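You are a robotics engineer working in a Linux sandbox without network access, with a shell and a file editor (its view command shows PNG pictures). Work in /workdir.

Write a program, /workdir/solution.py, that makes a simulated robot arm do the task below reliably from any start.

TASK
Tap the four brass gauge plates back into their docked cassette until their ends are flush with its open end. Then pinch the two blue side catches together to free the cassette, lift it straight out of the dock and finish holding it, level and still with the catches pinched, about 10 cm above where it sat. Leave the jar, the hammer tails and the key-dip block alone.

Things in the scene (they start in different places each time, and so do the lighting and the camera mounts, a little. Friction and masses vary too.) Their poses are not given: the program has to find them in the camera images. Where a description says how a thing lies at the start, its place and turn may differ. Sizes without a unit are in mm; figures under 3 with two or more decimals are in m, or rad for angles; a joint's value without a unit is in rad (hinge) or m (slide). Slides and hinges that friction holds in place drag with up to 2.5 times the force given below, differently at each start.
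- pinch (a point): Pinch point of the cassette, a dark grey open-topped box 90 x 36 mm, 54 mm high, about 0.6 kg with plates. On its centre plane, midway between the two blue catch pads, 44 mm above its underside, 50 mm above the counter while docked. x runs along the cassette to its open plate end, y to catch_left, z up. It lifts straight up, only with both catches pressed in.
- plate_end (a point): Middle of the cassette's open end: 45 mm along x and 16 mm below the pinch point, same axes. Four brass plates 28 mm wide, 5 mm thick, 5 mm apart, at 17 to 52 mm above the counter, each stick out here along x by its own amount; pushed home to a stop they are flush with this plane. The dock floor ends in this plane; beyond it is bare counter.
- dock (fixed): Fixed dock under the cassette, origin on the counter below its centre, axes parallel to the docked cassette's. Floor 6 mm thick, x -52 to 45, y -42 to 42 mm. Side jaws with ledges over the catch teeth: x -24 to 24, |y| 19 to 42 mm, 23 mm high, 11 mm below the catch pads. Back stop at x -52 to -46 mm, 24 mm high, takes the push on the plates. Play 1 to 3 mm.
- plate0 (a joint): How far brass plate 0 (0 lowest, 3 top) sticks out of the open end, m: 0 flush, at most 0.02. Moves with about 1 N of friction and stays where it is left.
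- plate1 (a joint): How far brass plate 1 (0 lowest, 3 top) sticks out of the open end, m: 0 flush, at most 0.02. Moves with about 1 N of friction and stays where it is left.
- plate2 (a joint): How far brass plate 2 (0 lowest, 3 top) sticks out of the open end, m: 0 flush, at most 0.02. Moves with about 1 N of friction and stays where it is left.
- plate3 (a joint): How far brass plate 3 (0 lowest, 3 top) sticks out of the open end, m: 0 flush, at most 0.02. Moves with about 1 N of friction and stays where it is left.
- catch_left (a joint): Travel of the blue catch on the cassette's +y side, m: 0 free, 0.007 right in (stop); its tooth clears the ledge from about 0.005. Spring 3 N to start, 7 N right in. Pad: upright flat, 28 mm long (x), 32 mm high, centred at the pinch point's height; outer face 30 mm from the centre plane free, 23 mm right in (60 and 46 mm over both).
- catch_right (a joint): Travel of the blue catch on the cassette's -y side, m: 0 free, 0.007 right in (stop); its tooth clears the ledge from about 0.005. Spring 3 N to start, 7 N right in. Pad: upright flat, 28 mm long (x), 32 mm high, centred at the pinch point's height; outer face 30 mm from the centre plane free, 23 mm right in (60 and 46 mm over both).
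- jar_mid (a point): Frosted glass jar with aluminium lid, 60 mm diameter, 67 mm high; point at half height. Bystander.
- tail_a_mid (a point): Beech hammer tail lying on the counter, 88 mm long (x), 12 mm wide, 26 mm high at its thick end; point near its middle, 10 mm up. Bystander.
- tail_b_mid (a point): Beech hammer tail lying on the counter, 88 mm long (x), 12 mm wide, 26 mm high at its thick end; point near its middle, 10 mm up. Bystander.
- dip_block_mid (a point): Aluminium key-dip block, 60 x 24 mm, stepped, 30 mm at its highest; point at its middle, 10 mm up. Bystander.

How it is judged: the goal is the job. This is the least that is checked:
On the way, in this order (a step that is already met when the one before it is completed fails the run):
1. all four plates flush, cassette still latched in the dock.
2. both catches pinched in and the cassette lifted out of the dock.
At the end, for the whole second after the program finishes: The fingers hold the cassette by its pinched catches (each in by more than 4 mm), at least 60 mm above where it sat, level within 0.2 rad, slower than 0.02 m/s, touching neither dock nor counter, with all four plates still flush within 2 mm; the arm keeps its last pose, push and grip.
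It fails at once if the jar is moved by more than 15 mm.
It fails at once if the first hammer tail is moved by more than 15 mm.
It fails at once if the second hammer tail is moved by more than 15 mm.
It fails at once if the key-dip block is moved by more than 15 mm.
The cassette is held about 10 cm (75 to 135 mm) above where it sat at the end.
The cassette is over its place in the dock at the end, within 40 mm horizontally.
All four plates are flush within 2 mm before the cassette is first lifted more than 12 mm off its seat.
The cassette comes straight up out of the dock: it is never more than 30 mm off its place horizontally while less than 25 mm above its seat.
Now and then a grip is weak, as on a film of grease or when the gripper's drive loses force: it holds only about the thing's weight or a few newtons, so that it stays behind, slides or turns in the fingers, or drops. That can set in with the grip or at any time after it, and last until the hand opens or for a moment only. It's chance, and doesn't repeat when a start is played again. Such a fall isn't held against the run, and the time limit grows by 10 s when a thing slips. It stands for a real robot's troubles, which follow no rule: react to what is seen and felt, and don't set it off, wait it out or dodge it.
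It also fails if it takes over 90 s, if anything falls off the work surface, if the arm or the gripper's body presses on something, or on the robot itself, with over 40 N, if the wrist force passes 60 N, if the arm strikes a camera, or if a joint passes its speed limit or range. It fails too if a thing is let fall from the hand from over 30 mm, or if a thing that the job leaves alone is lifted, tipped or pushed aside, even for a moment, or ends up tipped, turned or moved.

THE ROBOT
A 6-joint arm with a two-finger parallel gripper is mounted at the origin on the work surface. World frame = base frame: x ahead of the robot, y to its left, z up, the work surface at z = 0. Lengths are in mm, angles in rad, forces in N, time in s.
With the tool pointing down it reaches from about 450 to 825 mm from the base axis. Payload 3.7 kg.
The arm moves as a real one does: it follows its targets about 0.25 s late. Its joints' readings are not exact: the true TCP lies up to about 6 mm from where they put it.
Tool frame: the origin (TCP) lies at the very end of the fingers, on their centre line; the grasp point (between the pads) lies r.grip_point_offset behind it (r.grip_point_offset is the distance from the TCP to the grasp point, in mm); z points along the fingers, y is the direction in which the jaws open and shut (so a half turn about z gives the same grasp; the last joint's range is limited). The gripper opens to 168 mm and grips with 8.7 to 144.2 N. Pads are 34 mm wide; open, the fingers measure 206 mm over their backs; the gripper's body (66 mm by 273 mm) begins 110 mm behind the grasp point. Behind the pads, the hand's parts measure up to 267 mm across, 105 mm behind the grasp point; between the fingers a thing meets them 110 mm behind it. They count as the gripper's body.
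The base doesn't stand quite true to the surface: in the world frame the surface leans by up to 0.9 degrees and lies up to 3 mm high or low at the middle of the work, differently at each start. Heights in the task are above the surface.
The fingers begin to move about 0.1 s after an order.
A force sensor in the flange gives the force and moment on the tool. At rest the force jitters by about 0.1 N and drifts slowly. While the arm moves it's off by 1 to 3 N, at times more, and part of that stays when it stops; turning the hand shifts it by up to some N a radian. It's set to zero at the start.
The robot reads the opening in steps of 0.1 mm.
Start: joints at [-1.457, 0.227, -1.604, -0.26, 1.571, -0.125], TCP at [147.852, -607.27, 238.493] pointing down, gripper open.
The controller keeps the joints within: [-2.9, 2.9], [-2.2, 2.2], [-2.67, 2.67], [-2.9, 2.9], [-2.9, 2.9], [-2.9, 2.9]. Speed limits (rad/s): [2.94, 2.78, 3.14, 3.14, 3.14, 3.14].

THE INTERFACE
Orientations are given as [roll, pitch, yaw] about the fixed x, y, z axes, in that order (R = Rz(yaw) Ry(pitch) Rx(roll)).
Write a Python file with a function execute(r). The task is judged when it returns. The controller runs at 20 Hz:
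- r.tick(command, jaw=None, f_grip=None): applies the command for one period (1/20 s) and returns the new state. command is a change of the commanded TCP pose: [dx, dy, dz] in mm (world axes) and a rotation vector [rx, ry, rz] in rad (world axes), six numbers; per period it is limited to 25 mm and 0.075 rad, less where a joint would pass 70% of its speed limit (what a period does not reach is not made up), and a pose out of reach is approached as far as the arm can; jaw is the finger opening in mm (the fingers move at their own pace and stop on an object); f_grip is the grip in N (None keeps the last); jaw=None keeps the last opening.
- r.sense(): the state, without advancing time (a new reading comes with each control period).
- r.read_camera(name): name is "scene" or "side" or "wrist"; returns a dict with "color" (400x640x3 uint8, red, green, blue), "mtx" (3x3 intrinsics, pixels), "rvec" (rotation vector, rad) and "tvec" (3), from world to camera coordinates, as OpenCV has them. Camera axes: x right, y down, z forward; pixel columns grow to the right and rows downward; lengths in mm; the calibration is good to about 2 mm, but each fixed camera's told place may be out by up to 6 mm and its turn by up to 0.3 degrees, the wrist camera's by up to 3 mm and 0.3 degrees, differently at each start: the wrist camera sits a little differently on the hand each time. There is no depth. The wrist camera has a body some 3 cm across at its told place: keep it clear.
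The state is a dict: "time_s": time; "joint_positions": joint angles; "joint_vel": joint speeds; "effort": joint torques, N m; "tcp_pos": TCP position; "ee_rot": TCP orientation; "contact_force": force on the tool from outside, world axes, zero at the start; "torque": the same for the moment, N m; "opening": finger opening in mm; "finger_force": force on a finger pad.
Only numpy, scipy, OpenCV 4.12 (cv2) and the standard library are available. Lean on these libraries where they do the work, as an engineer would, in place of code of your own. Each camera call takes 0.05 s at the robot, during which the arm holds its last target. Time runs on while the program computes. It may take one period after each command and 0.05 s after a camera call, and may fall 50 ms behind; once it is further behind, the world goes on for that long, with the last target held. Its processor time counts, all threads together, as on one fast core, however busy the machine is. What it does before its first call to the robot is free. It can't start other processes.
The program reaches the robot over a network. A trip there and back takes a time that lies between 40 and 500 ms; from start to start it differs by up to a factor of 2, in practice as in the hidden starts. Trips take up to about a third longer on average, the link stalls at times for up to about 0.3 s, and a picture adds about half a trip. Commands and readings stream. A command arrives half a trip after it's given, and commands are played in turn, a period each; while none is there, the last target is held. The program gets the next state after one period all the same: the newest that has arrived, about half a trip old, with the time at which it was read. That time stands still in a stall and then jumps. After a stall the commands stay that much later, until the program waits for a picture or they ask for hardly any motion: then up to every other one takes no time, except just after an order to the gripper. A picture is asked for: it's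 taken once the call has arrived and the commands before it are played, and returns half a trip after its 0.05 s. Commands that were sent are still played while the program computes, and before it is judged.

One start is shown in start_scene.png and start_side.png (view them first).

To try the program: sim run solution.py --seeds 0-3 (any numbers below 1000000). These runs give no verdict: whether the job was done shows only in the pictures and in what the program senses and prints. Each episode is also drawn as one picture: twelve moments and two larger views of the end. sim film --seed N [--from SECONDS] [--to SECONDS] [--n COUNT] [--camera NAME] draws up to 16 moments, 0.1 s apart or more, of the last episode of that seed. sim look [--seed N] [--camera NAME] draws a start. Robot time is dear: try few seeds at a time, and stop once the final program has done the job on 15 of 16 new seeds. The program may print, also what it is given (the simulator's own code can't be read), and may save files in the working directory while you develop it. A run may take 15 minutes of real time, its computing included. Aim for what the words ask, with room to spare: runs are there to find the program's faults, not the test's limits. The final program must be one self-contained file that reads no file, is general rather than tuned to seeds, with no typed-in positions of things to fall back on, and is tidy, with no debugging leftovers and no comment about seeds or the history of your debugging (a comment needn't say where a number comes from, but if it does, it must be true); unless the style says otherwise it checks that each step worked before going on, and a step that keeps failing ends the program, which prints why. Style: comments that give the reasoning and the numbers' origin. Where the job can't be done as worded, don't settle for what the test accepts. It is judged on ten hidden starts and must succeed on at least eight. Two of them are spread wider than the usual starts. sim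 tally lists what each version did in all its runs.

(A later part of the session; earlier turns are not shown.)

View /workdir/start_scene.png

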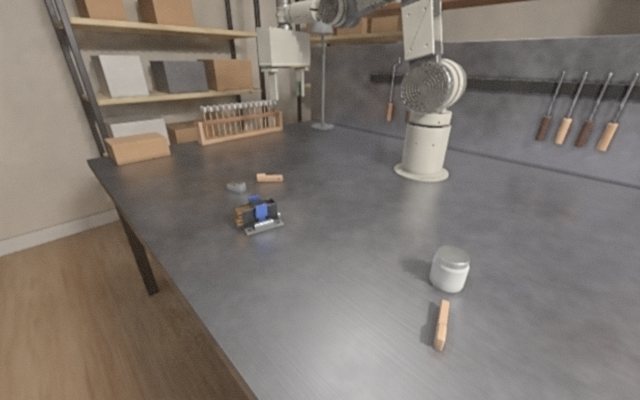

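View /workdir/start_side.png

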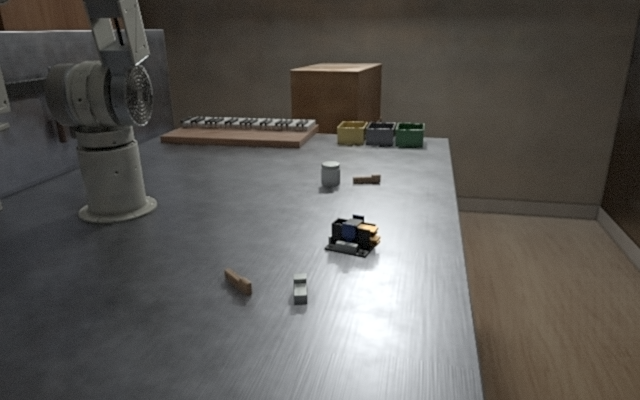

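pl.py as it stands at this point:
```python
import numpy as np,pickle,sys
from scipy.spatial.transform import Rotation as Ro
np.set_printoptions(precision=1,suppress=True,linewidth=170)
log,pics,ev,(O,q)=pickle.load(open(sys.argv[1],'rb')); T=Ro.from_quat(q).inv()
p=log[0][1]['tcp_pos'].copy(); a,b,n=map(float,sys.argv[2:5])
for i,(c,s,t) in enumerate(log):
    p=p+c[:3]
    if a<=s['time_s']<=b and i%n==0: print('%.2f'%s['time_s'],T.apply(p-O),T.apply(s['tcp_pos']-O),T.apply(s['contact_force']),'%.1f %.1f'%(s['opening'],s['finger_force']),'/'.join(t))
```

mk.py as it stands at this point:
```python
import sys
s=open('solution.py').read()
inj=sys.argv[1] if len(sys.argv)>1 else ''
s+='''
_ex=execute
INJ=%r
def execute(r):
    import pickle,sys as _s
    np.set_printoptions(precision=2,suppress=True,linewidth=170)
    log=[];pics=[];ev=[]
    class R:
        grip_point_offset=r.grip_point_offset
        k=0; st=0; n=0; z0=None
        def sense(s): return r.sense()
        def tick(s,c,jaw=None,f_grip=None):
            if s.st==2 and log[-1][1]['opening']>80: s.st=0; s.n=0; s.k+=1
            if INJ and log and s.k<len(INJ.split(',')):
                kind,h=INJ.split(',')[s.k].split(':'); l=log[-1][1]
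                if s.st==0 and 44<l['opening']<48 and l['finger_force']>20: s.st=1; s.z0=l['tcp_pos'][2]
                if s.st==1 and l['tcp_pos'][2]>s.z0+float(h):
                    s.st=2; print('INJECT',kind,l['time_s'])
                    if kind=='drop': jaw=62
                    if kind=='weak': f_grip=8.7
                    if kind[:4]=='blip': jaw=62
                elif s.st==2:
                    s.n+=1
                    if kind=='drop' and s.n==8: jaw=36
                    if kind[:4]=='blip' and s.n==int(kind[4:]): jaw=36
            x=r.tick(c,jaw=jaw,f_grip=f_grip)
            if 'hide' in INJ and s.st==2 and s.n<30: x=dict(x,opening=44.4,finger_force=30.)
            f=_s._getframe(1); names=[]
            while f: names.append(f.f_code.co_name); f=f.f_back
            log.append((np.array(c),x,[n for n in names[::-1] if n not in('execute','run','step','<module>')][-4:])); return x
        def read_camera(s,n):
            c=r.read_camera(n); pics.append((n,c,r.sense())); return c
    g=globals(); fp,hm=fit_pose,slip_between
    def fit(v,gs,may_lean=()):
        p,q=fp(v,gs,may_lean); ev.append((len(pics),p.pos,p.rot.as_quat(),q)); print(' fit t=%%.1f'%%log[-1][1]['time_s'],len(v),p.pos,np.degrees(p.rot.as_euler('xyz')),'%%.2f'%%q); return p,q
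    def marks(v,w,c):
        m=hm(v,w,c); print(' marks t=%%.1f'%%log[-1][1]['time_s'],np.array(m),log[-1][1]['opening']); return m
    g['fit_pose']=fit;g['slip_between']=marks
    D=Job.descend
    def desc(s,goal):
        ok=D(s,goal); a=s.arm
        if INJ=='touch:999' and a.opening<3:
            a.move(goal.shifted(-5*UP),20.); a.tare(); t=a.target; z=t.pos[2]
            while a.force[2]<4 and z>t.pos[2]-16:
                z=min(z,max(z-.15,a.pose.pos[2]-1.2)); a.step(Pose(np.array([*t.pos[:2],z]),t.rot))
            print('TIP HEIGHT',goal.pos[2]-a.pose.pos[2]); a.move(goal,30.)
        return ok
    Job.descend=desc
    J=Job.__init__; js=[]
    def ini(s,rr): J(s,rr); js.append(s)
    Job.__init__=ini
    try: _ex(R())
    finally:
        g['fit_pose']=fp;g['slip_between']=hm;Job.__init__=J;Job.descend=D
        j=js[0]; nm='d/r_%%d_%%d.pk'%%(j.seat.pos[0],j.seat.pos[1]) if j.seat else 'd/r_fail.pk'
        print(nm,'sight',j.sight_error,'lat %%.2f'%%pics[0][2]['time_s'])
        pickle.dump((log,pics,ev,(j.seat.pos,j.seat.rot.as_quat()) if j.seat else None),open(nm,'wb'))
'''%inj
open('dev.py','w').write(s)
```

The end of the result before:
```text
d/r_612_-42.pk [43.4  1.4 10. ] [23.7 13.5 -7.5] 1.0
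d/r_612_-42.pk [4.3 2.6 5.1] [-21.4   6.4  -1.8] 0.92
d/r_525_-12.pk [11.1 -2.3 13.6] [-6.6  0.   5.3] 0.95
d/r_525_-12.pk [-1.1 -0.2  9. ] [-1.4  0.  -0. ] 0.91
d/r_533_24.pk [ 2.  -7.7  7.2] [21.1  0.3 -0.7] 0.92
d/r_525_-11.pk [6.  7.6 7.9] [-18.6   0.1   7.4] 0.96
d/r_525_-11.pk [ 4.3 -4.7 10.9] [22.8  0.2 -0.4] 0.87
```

```bash
cd /workdir; python3 - <<'E'
m=open('mk.py').read()
m=m.replace("                    if kind=='weak'","                    if kind[:5]=='loose': jaw=59.5\n                    if kind=='weak'").replace("                    if kind=='drop' and s.n","                    if kind[:5]=='loose' and s.n==int(kind[5:]): jaw=36\n                    if kind=='drop' and s.n").replace("s.n<30","s.n<24")
open('mk.py','w').write(m)
E
python3 mk.py drop:15; sim run dev.py --seeds 15; python3 mk.py loose5:45,hide:999; sim run dev.py --seeds 13
```

```text
seed 15: ran (67.47 s, 0.07 s of it while the program computed)
  peaks (forces smoothed over 0.04 s; joint_speed as a share of its limit): {'wrist_N': 26.81, 'joint_speed': 0.27}
  printed:
     fit t=5.0 1 [524.29 -12.77  46.8 ] [  0.     0.   -47.28] 0.99
     fit t=9.6 2 [526.   -12.85  44.72] [  0.     0.   -47.91] 0.91
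     fit t=24.4 1 [525.21 -12.25  45.48] [  0.     0.   -47.93] 1.00
    pushed: the plates' ends are seen +0.0 mm from the open end
     marks t=32.5 [ 1.   -0.02] 44.449999999999996
    INJECT drop 33.3167
    lift stopped: fingers 50.9 mm apart, 7 N on the wrist
     fit t=38.0 1 [531.08 -19.28  54.93] [ -0.     0.   -41.68] 0.95
     fit t=39.7 2 [530.7  -20.58  58.6 ] [ -5.79  -0.03 -40.53] 0.95
     fit t=39.7 2 [530.15 -20.07  57.99] [ -6.03   3.76 -40.69] 0.94
     fit t=39.7 2 [530.65 -20.66  58.79] [ -6.14  -0.03 -40.49] 0.94
    the cassette has come to rest out of its seat
     fit t=55.0 1 [527.12 -12.52  43.89] [ -0.     0.   -48.58] 1.00
     marks t=63.1 [0. 0.] 44.449999999999996
     marks t=65.9 [0. 0.] 44.449999999999996
    done: plates flush, cassette held by its catches 10 cm over the dock
    d/r_525_-12.pk sight [-0.38 -2.6   3.  ] lat 0.38
seed 15 drawn, picture: /workdir/pics/film_25_15.png
1 run
seed 13: ran (43.07 s)
  peaks (forces smoothed over 0.04 s; joint_speed as a share of its limit): {'wrist_N': 23.18, 'joint_speed': 0.22}
  printed:
     fit t=5.4 1 [589.24 -36.88  49.16] [  0.     0.   -14.59] 1.00
     fit t=10.0 2 [588.21 -36.48  48.08] [  0.     0.   -14.97] 0.93
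     fit t=25.9 1 [586.29 -36.04  46.76] [  0.     0.   -14.87] 0.99
    pushed: the plates' ends are seen +0.5 mm from the open end
     marks t=38.0 [ 0.5  -0.01] 44.449999999999996
    INJECT loose5 39.5417
     marks t=41.3 [ 0.5  -0.01] 44.4
    done: plates flush, cassette held by its catches 10 cm over the dock
    d/r_586_-36.pk sight [-0.28  2.36  3.  ] lat 0.48
seed 13 drawn, picture: /workdir/pics/film_26_13.png
1 run
```

```bash
cd /workdir; python3 - <<'E'
m=open('mk.py').read()
m=m.replace("log[-1][1]['opening']); return m","log[-1][1]['opening']); cnt.append(1); return NO_SLIP if 'mask' in INJ and len(cnt)==1 else m").replace("log=[];pics=[]","cnt=[];log=[];pics=[]")
open('mk.py','w').write(m)
E
python3 mk.py blip4:1,hide:999,mask:999; sim run dev.py --seeds 13; python3 pl.py d/r_586_-36.pk 40 50 8
```

```text
seed 13: ran (45.87 s)
  peaks (forces smoothed over 0.04 s; joint_speed as a share of its limit): {'wrist_N': 23.18, 'joint_speed': 0.22}
  printed:
     fit t=5.4 1 [589.24 -36.88  49.16] [  0.     0.   -14.59] 1.00
     fit t=10.0 2 [588.21 -36.48  48.08] [  0.     0.   -14.97] 0.93
     fit t=25.9 1 [586.29 -36.04  46.76] [  0.     0.   -14.87] 0.99
    pushed: the plates' ends are seen +0.5 mm from the open end
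    INJECT blip4 36.7917
     marks t=38.0 [ 9.5  -0.01] 44.4
     marks t=41.4 [ 9.5  -0.02] 43.815
    the cassette has slid 10 mm and turned -0.02 rad
     marks t=42.1 [10.   -0.01] 41.656
    the cassette has slid 10 mm and turned -0.01 rad
     marks t=44.1 [10.   -0.01] 41.656
    the cassette has slid 10 mm and turned -0.01 rad
    done: plates flush, cassette held by its catches 10 cm over the dock
    d/r_586_-36.pk sight [-0.28  2.36  3.  ] lat 0.48
seed 13 drawn, picture: /workdir/pics/film_27_13.png
1 run
40.08 [ 0.7  2.4 85. ] [ 0.8  2.2 69.9] [ 1.7 -1.6 -6. ] 43.8 29.9 lift/carry/move/settle
40.50 [ 0.7  2.4 85. ] [ 0.8  2.2 83.8] [ 1.5 -2.1 -5.8] 43.8 29.9 lift/carry/move/settle
42.29 [ 0.7  2.4 93.5] [ 0.8  2.2 85.5] [ 1.8 -1.5 -5.7] 41.7 59.9 carry/move/glide/follow
42.64 [ 0.7  2.4 95. ] [ 0.8  2.2 85.5] [ 1.9 -1.7 -6.1] 41.7 59.9 lift/carry/move/settle
43.09 [ 0.7  2.4 95. ] [ 1.3  2.4 94.2] [ 1.6 -1.6 -5.8] 41.7 59.9 lift/carry/move/settle
```

```bash
cd /workdir; sed -i 's/^JAW_PINCH = 36.0 .*/JAW_PINCH = 30.0               # an empty hand gets here; a hard pinch reads 41 mm or more/' solution.py; python3 -m pyflakes solution.py 2>/dev/null; awk 'length>104' solution.py; sed -n '/^class Arm/,/^class Job/p' solution.py; sim run solution.py --seeds 100-107
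```

```text
class Arm:
    """Smooth, guarded moves.  Readings trail the commands by up to about a second."""

    def __init__(self, robot):
        self.robot = robot
        self.state = robot.sense()
        self.target = self.pose
        self.force_zero = np.zeros(3)

    @property
    def pose(self):
        return Pose(np.array(self.state["tcp_pos"], float),
                    Rotation.from_euler("xyz", self.state["ee_rot"]))

    @property
    def force(self):
        return np.asarray(self.state["contact_force"]) - self.force_zero

    @property
    def opening(self):
        return self.state["opening"]

    @property
    def time(self):
        return self.state["time_s"]

    def step(self, target, **gripper):
        turn = (target.rot * self.target.rot.inv()).as_rotvec()
        self.state = self.robot.tick([*(target.pos - self.target.pos), *turn], **gripper)
        self.target = target

    def hold(self, seconds):
        """Keep the target until the readings have advanced by `seconds`; returns the mean force."""
        until, forces = self.time + seconds, []
        while self.time < until:
            self.step(self.target)
            forces.append(self.force)
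        return np.mean(forces, axis=0)

    def tare(self):
        """The force reading shifts with every move and turn, so zero it before feeling."""
        self.force_zero = self.force_zero + self.hold(0.2)

    def set_jaws(self, opening, grip=None):
        self.step(self.target, jaw=opening, f_grip=grip)

    def wait_jaws(self, done, seconds=2.5):
        """Wait until done(opening); says whether it came about."""
        until = self.time + seconds
        while not done(self.opening) and self.time < until:
            self.step(self.target)
        return done(self.opening)

    def settle(self, tolerance, abort=None):
        """Wait until the readings show the arm at rest at its target."""
        until = self.time + 2.0
        while self.time < until:
            if abort and abort():
                return False
            if (np.linalg.norm(self.pose.pos - self.target.pos) < tolerance
                    and np.abs(self.state["joint_vel"]).max() < 0.01 * tolerance):
                return True
            self.step(self.target)
        if np.linalg.norm(self.pose.pos - self.target.pos) > tolerance + 4:
            raise Failure("the arm cannot get to its target")
        return True

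    def follow(self, path, seconds, abort=None):
        """Play path(0..1) with a gentle start and stop; False if abort() cut it short."""
        ticks = max(4, int(np.ceil(seconds / PERIOD)))
        for share in (1 - np.cos(np.linspace(0, np.pi, ticks + 1)[1:])) / 2:
            if abort and abort():
                return False
            self.step(path(share))
        return True

    def glide(self, goal, speed, abort=None):
        """Command a straight line to `goal` at a mean `speed`; False if aborted."""
        start = self.target
        shift, turn = goal.pos - start.pos, (goal.rot * start.rot.inv()).as_rotvec()

        def path(share):
            return Pose(start.pos + share * shift, Rotation.from_rotvec(share * turn) * start.rot)

        return self.follow(path, max(np.linalg.norm(shift) / speed, np.linalg.norm(turn) / 0.6), abort)

    def move(self, goal, speed=150.0, tolerance=2.5, abort=None):
        """Go straight to `goal` and see the arm come to rest there; False if aborted."""
        return self.glide(goal, speed, abort) and self.settle(tolerance, abort)

    def pass_by(self, goal, speed=150.0):
        """Go to a corner of a path, pausing just for the arm's 0.25 s lag so as not to cut it."""
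        self.glide(goal, speed)
        for _ in range(5):
            self.step(goal)

    def swing(self, goal):
        """Go to `goal` on an arc round the base: a straight line could pass too near it."""
        def polar(pose):
            bearing = np.arctan2(pose.pos[1], pose.pos[0])
            hand_x = Rotation.from_euler("z", -bearing).apply(pose.rot.apply([1, 0, 0]))
            return np.array([np.hypot(*pose.pos[:2]), bearing, pose.pos[2],
                             np.arctan2(hand_x[1], hand_x[0])])

        start, change = polar(self.target), polar(goal) - polar(self.target)

        def path(share):
            radius, bearing, _, twist = start + share * change
            height = start[2] + share ** 3 * change[2]      # stay high until nearly there
            return Pose(np.array([radius * np.cos(bearing), radius * np.sin(bearing), height]),
                        Rotation.from_euler("z", bearing + twist) * HAND_DOWN)

        # The peak speed is pi/2 times the mean: 260 mm/s peaks at 20 of the 25 mm
        # allowed per period, and what a period cuts off would never be made up.
        arc = np.hypot(change[1] * max(start[0], start[0] + change[0]), change[0])
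        self.follow(path, max(arc / 260.0, abs(change[1] + change[3]) / 0.6, 1.5))
        self.settle(3.0)

    def press(self, direction, travel, force):
        """Advance until `force` resists; False if nothing does within `travel`.

        Stopping on the reading alone would come a second late.  Instead the target
        leads the measured position by only 2.2 mm, and up to 1.2 mm more to overcome
        drag, so the arm's sideways stiffness (measured: 5 to 8 N/mm) caps the force
        however slow the link is.  While the hand stands still the lead grows by 1 mm/s.
        Downwards the arm is far stiffer: press that way only through a light grip.
        """
        start, sent = self.target, 0.0
        mark, mark_time = -np.inf, self.time
        while (resistance := -self.force @ direction) < force:
            reached = (self.pose.pos - start.pos) @ direction
            if reached > mark + 0.3:
                mark, mark_time = reached, self.time
            stood = self.time - mark_time
            if reached > travel or stood > 4.0:
                return False
            lead = 2.2 + np.clip(resistance / 8.0, 0.0, 1.2) + max(0.0, stood - 0.5)
            sent = max(sent, min(sent + 0.3, reached + lead))
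            self.step(start.shifted(sent * direction))
        return True

    def look(self, camera="wrist"):
        view = View(self.robot.read_camera(camera))
        self.step(self.target)
        return view


# -------------------------------------------------------------------- task ---

class Job:
seed 100: ran (33.15 s)
  peaks (forces smoothed over 0.04 s; joint_speed as a share of its limit): {'wrist_N': 22.31, 'joint_speed': 0.24}
  printed:
    pushed: the plates' ends are seen +0.0 mm from the open end
    done: plates flush, cassette held by its catches 10 cm over the dock
seed 101: ran (38.48 s)
  peaks (forces smoothed over 0.04 s; joint_speed as a share of its limit): {'wrist_N': 22.98, 'joint_speed': 0.3}
  printed:
    pushed: the plates' ends are seen +0.8 mm from the open end
    done: plates flush, cassette held by its catches 10 cm over the dock
seed 102: ran (39.76 s)
  peaks (forces smoothed over 0.04 s; joint_speed as a share of its limit): {'wrist_N': 21.94, 'joint_speed': 0.2}
  printed:
    pushed: the plates' ends are seen +0.5 mm from the open end
    done: plates flush, cassette held by its catches 10 cm over the dock
seed 103: ran (41.3 s)
  peaks (forces smoothed over 0.04 s; joint_speed as a share of its limit): {'wrist_N': 23.84, 'joint_speed': 0.21}
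  printed:
    pushed: the plates' ends are seen +0.5 mm from the open end
    done: plates flush, cassette held by its catches 10 cm over the dock
seed 104: ran (32.99 s)
  peaks (forces smoothed over 0.04 s; joint_speed as a share of its limit): {'wrist_N': 22.28, 'joint_speed': 0.21}
  printed:
    pushed: the plates' ends are seen +0.2 mm from the open end
    done: plates flush, cassette held by its catches 10 cm over the dock
seed 105: ran (40.41 s)
  peaks (forces smoothed over 0.04 s; joint_speed as a share of its limit): {'wrist_N': 22.49, 'joint_speed': 0.22}
  printed:
    pushed: the plates' ends are seen +0.5 mm from the open end
    done: plates flush, cassette held by its catches 10 cm over the dock
seed 106: ran (38.7 s)
  peaks (forces smoothed over 0.04 s; joint_speed as a share of its limit): {'wrist_N': 26.93, 'joint_speed': 0.21}
  printed:
    pushed: the plates' ends are seen +0.8 mm from the open end
    done: plates flush, cassette held by its catches 10 cm over the dock
seed 107: ran (34.64 s)
  peaks (forces smoothed over 0.04 s; joint_speed as a share of its limit): {'wrist_N': 24.0, 'joint_speed': 0.22}
  printed:
    pushed: the plates' ends are seen +0.2 mm from the open end
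    done: plates flush, cassette held by its catches 10 cm over the dock
seed 100 drawn, picture: /workdir/pics/film_35_100.png
seed 101 drawn, picture: /workdir/pics/film_35_101.png
seed 102 drawn, picture: /workdir/pics/film_35_102.png
seed 103 drawn, picture: /workdir/pics/film_35_103.png
seed 104 drawn, picture: /workdir/pics/film_35_104.png
seed 105 drawn, picture: /workdir/pics/film_35_105.png
seed 106 drawn, picture: /workdir/pics/film_35_106.png
seed 107 drawn, picture: /workdir/pics/film_35_107.png
8 run
```

```bash
cd /workdir; sim run solution.py --seeds 108-115 | grep -v drawn; python3 -c "
import cv2,glob,numpy as np
I=[cv2.imread(glob.glob(f'pics/film_*_{s}.png')[0])[675:] for s in range(100,116)]
for k in (0,1):
    J=[cv2.resize(i,None,fx=.8,fy=.8,interpolation=cv2.INTER_AREA) for i in I[8*k:8*k+8]]
    cv2.imwrite(f'e{k}.png',np.vstack([np.hstack(J[i:i+2]) for i in range(0,8,2)]))"
```

View /workdir/e0.png

View /workdir/e1.png

```text
seed 108: ran (33.13 s)
  peaks (forces smoothed over 0.04 s; joint_speed as a share of its limit): {'wrist_N': 25.49, 'joint_speed': 0.21}
  printed:
    pushed: the plates' ends are seen +1.0 mm from the open end
    done: plates flush, cassette held by its catches 10 cm over the dock
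seed 109: ran (38.93 s)
  peaks (forces smoothed over 0.04 s; joint_speed as a share of its limit): {'wrist_N': 17.39, 'joint_speed': 0.24}
  printed:
    pushed: the plates' ends are seen +0.2 mm from the open end
    done: plates flush, cassette held by its catches 10 cm over the dock
seed 110: ran (40.15 s)
  peaks (forces smoothed over 0.04 s; joint_speed as a share of its limit): {'wrist_N': 27.86, 'joint_speed': 0.21}
  printed:
    pushed: the plates' ends are seen +1.0 mm from the open end
    done: plates flush, cassette held by its catches 10 cm over the dock
seed 111: ran (33.52 s)
  peaks (forces smoothed over 0.04 s; joint_speed as a share of its limit): {'wrist_N': 18.72, 'joint_speed': 0.19}
  printed:
    pushed: the plates' ends are seen +0.5 mm from the open end
    done: plates flush, cassette held by its catches 10 cm over the dock
seed 112: ran (41.04 s)
  peaks (forces smoothed over 0.04 s; joint_speed as a share of its limit): {'wrist_N': 16.62, 'joint_speed': 0.28}
  printed:
    pushed: the plates' ends are seen +0.8 mm from the open end
    done: plates flush, cassette held by its catches 10 cm over the dock
seed 113: ran (35.89 s)
  peaks (forces smoothed over 0.04 s; joint_speed as a share of its limit): {'wrist_N': 18.22, 'joint_speed': 0.31}
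  printed:
    pushed: the plates' ends are seen +0.5 mm from the open end
    done: plates flush, cassette held by its catches 10 cm over the dock
seed 114: ran (36.28 s)
  peaks (forces smoothed over 0.04 s; joint_speed as a share of its limit): {'wrist_N': 20.32, 'joint_speed': 0.31}
  printed:
    pushed: the plates' ends are seen +0.2 mm from the open end
    done: plates flush, cassette held by its catches 10 cm over the dock
seed 115: ran (34.68 s)
  peaks (forces smoothed over 0.04 s; joint_speed as a share of its limit): {'wrist_N': 21.46, 'joint_speed': 0.2}
  printed:
    pushed: the plates' ends are seen +0.5 mm from the open end
    done: plates flush, cassette held by its catches 10 cm over the dock
8 run
```

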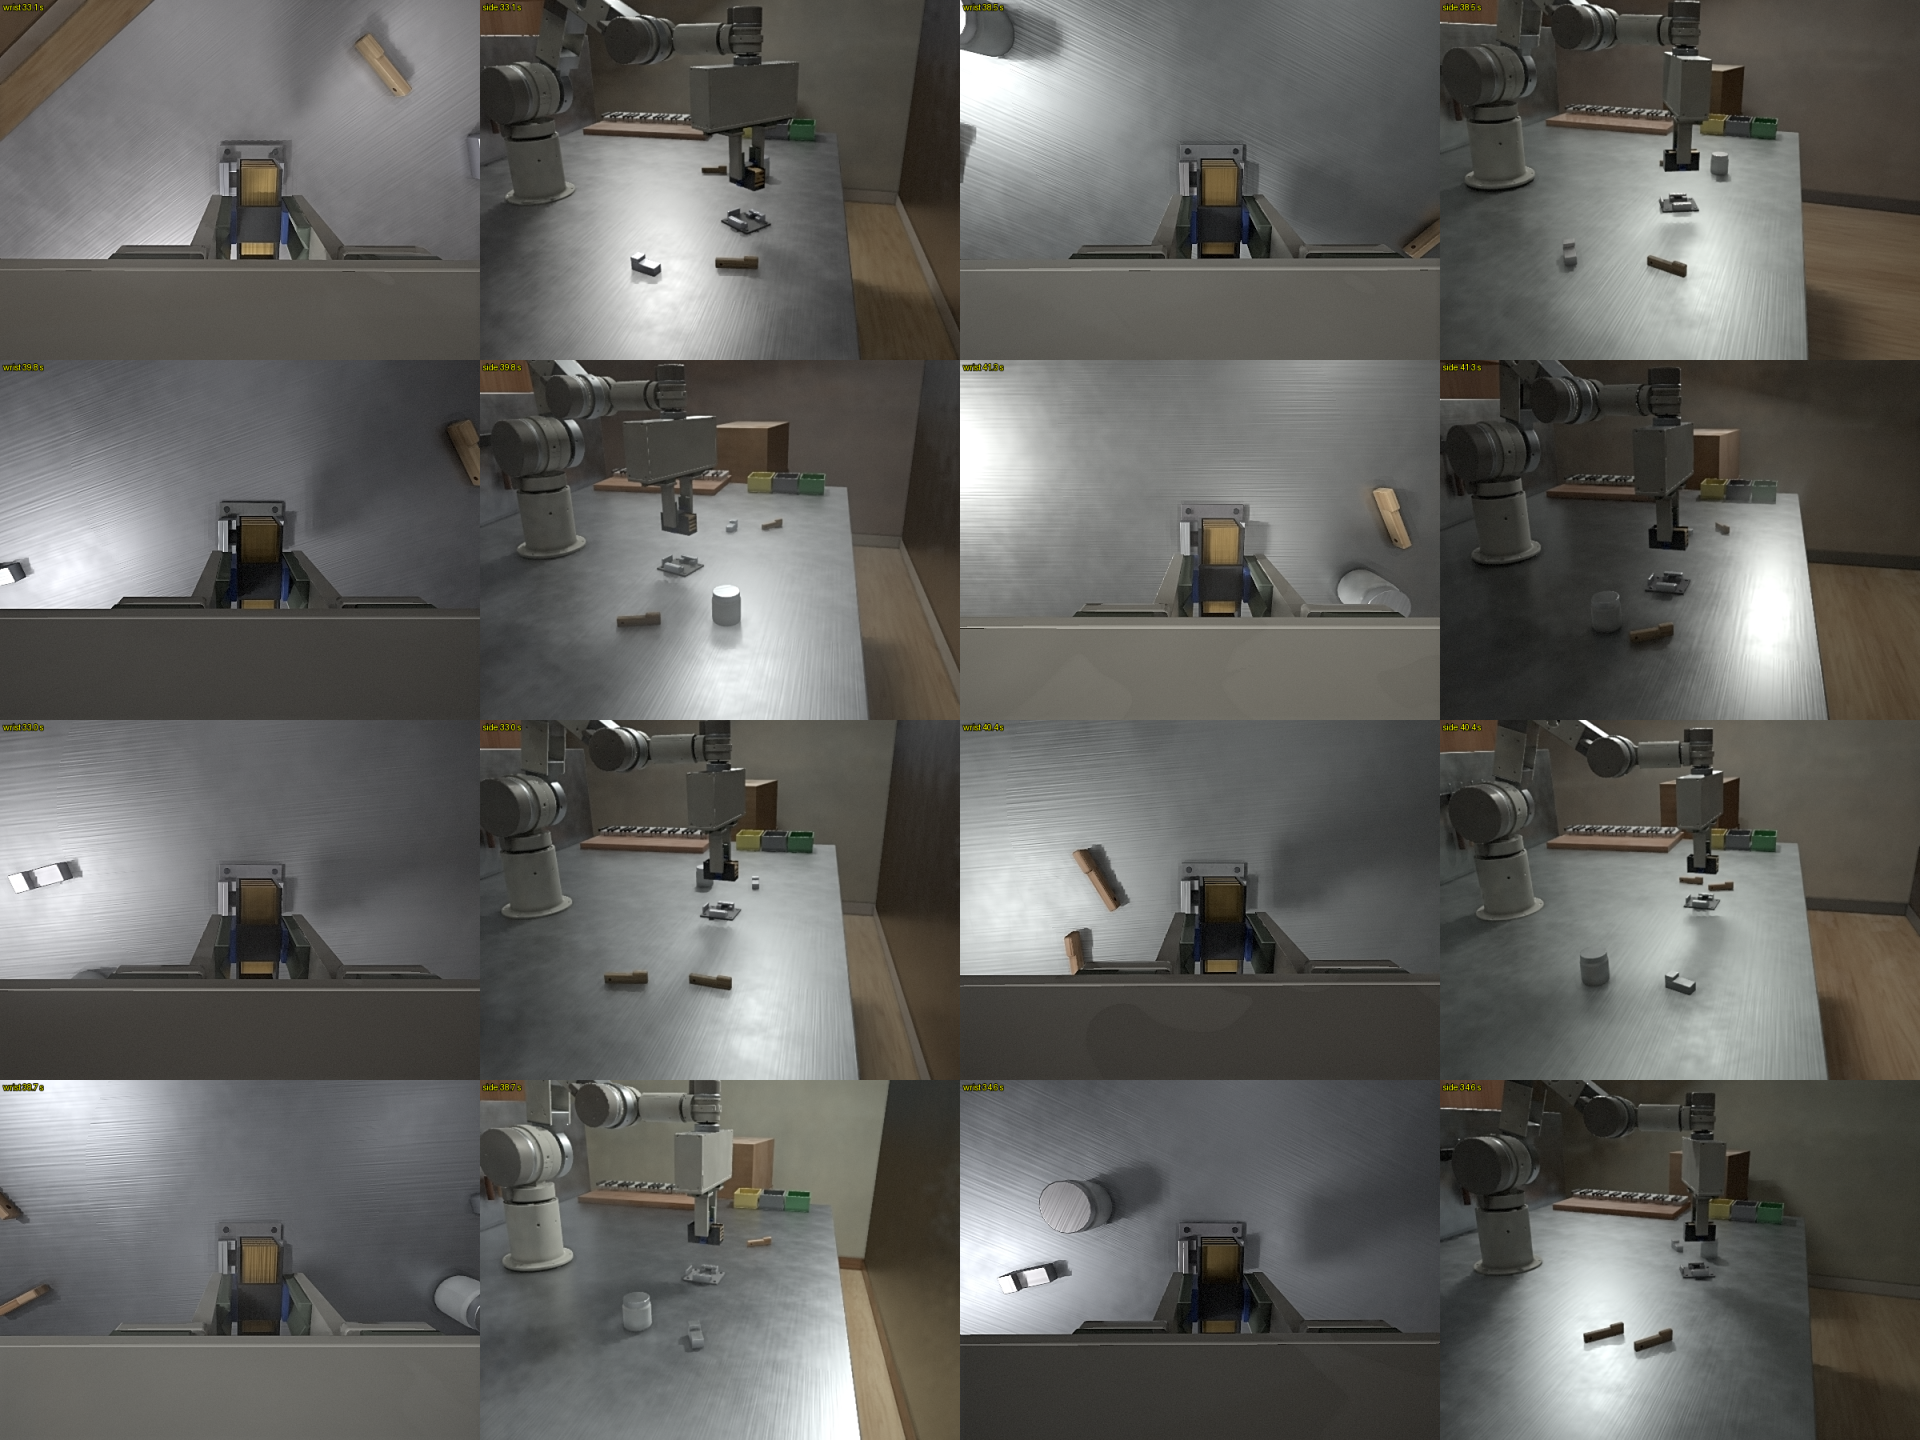

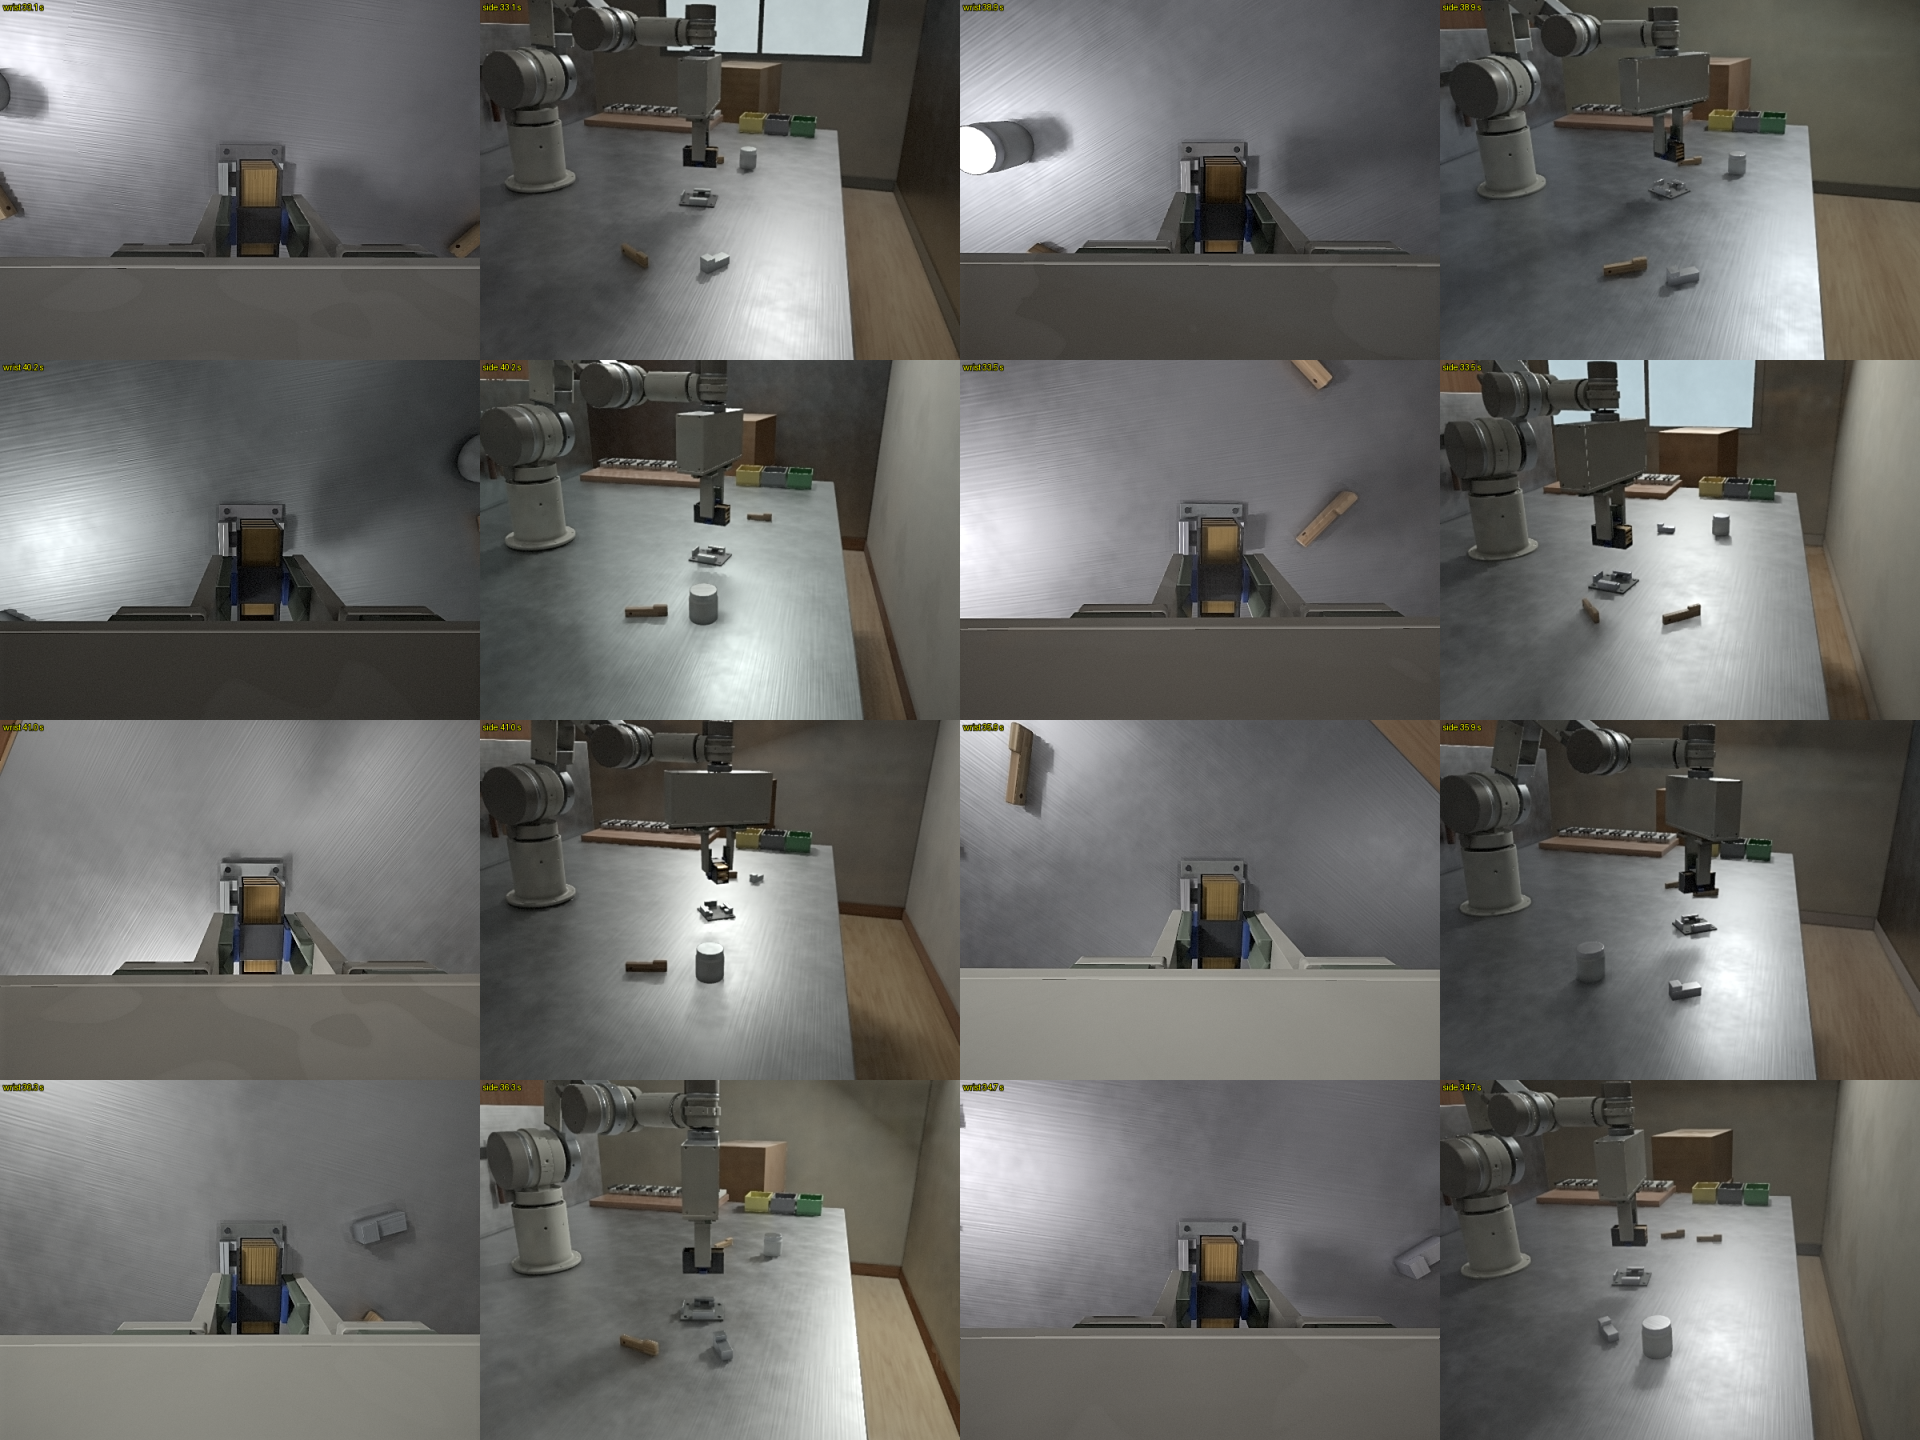

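```bash
cd /workdir; sim tally | tail -40; rm -rf d __pycache__ ex1.py ex2.py dev.py mk.py pl.py sh.py ov.py soltmp.py t[1-6].py v.py v2.py m.png m2.png e0.png e1.png; ls; grep -n -i "seed\|debug\|open(" solution.py
```

```text
versions 1-6: 16 runs
version 7, dev.py: 1 runs, on seeds 13; peak wrist force 31 N, highest fall 2 mm, largest shift of a thing to be left alone 0 mm
version 8, dev.py: 1 runs, on seeds 14; peak wrist force 34 N, highest fall 30 mm, largest shift of a thing to be left alone 0 mm
version 9, dev.py: 1 runs, on seeds 13; peak wrist force 25 N, highest fall 2 mm, largest shift of a thing to be left alone 0 mm
version 10, dev.py: 1 runs, on seeds 15; peak wrist force 36 N, highest fall 23 mm, largest shift of a thing to be left alone 0 mm
version 11, dev.py: 1 runs, on seeds 16; peak wrist force 29 N, highest fall 0 mm, largest shift of a thing to be left alone 0 mm
version 12, dev.py: 1 runs, on seeds 17; peak wrist force 39 N, highest fall 61 mm, largest shift of a thing to be left alone 0 mm
version 13, dev.py: 1 runs, on seeds 17; peak wrist force 27 N, highest fall 43 mm, largest shift of a thing to be left alone 0 mm
version 14, dev.py: 1 runs, on seeds 15; peak wrist force 23 N, highest fall 22 mm, largest shift of a thing to be left alone 0 mm
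version 15, dev.py: 1 runs, on seeds 15; peak wrist force 27 N, highest fall 28 mm, largest shift of a thing to be left alone 0 mm
version 16, dev.py: 1 runs, on seeds 13; peak wrist force 23 N, highest fall 0 mm, largest shift of a thing to be left alone 0 mm
version 17, dev.py: 1 runs, on seeds 13; peak wrist force 23 N, highest fall 1 mm, largest shift of a thing to be left alone 0 mm
version 18, solution.py as it stands: 16 runs, on seeds 100-115; peak wrist force 28 N, highest fall 0 mm, largest shift of a thing to be left alone 0 mm
pics
solution.py
start_scene.png
start_side.png
```

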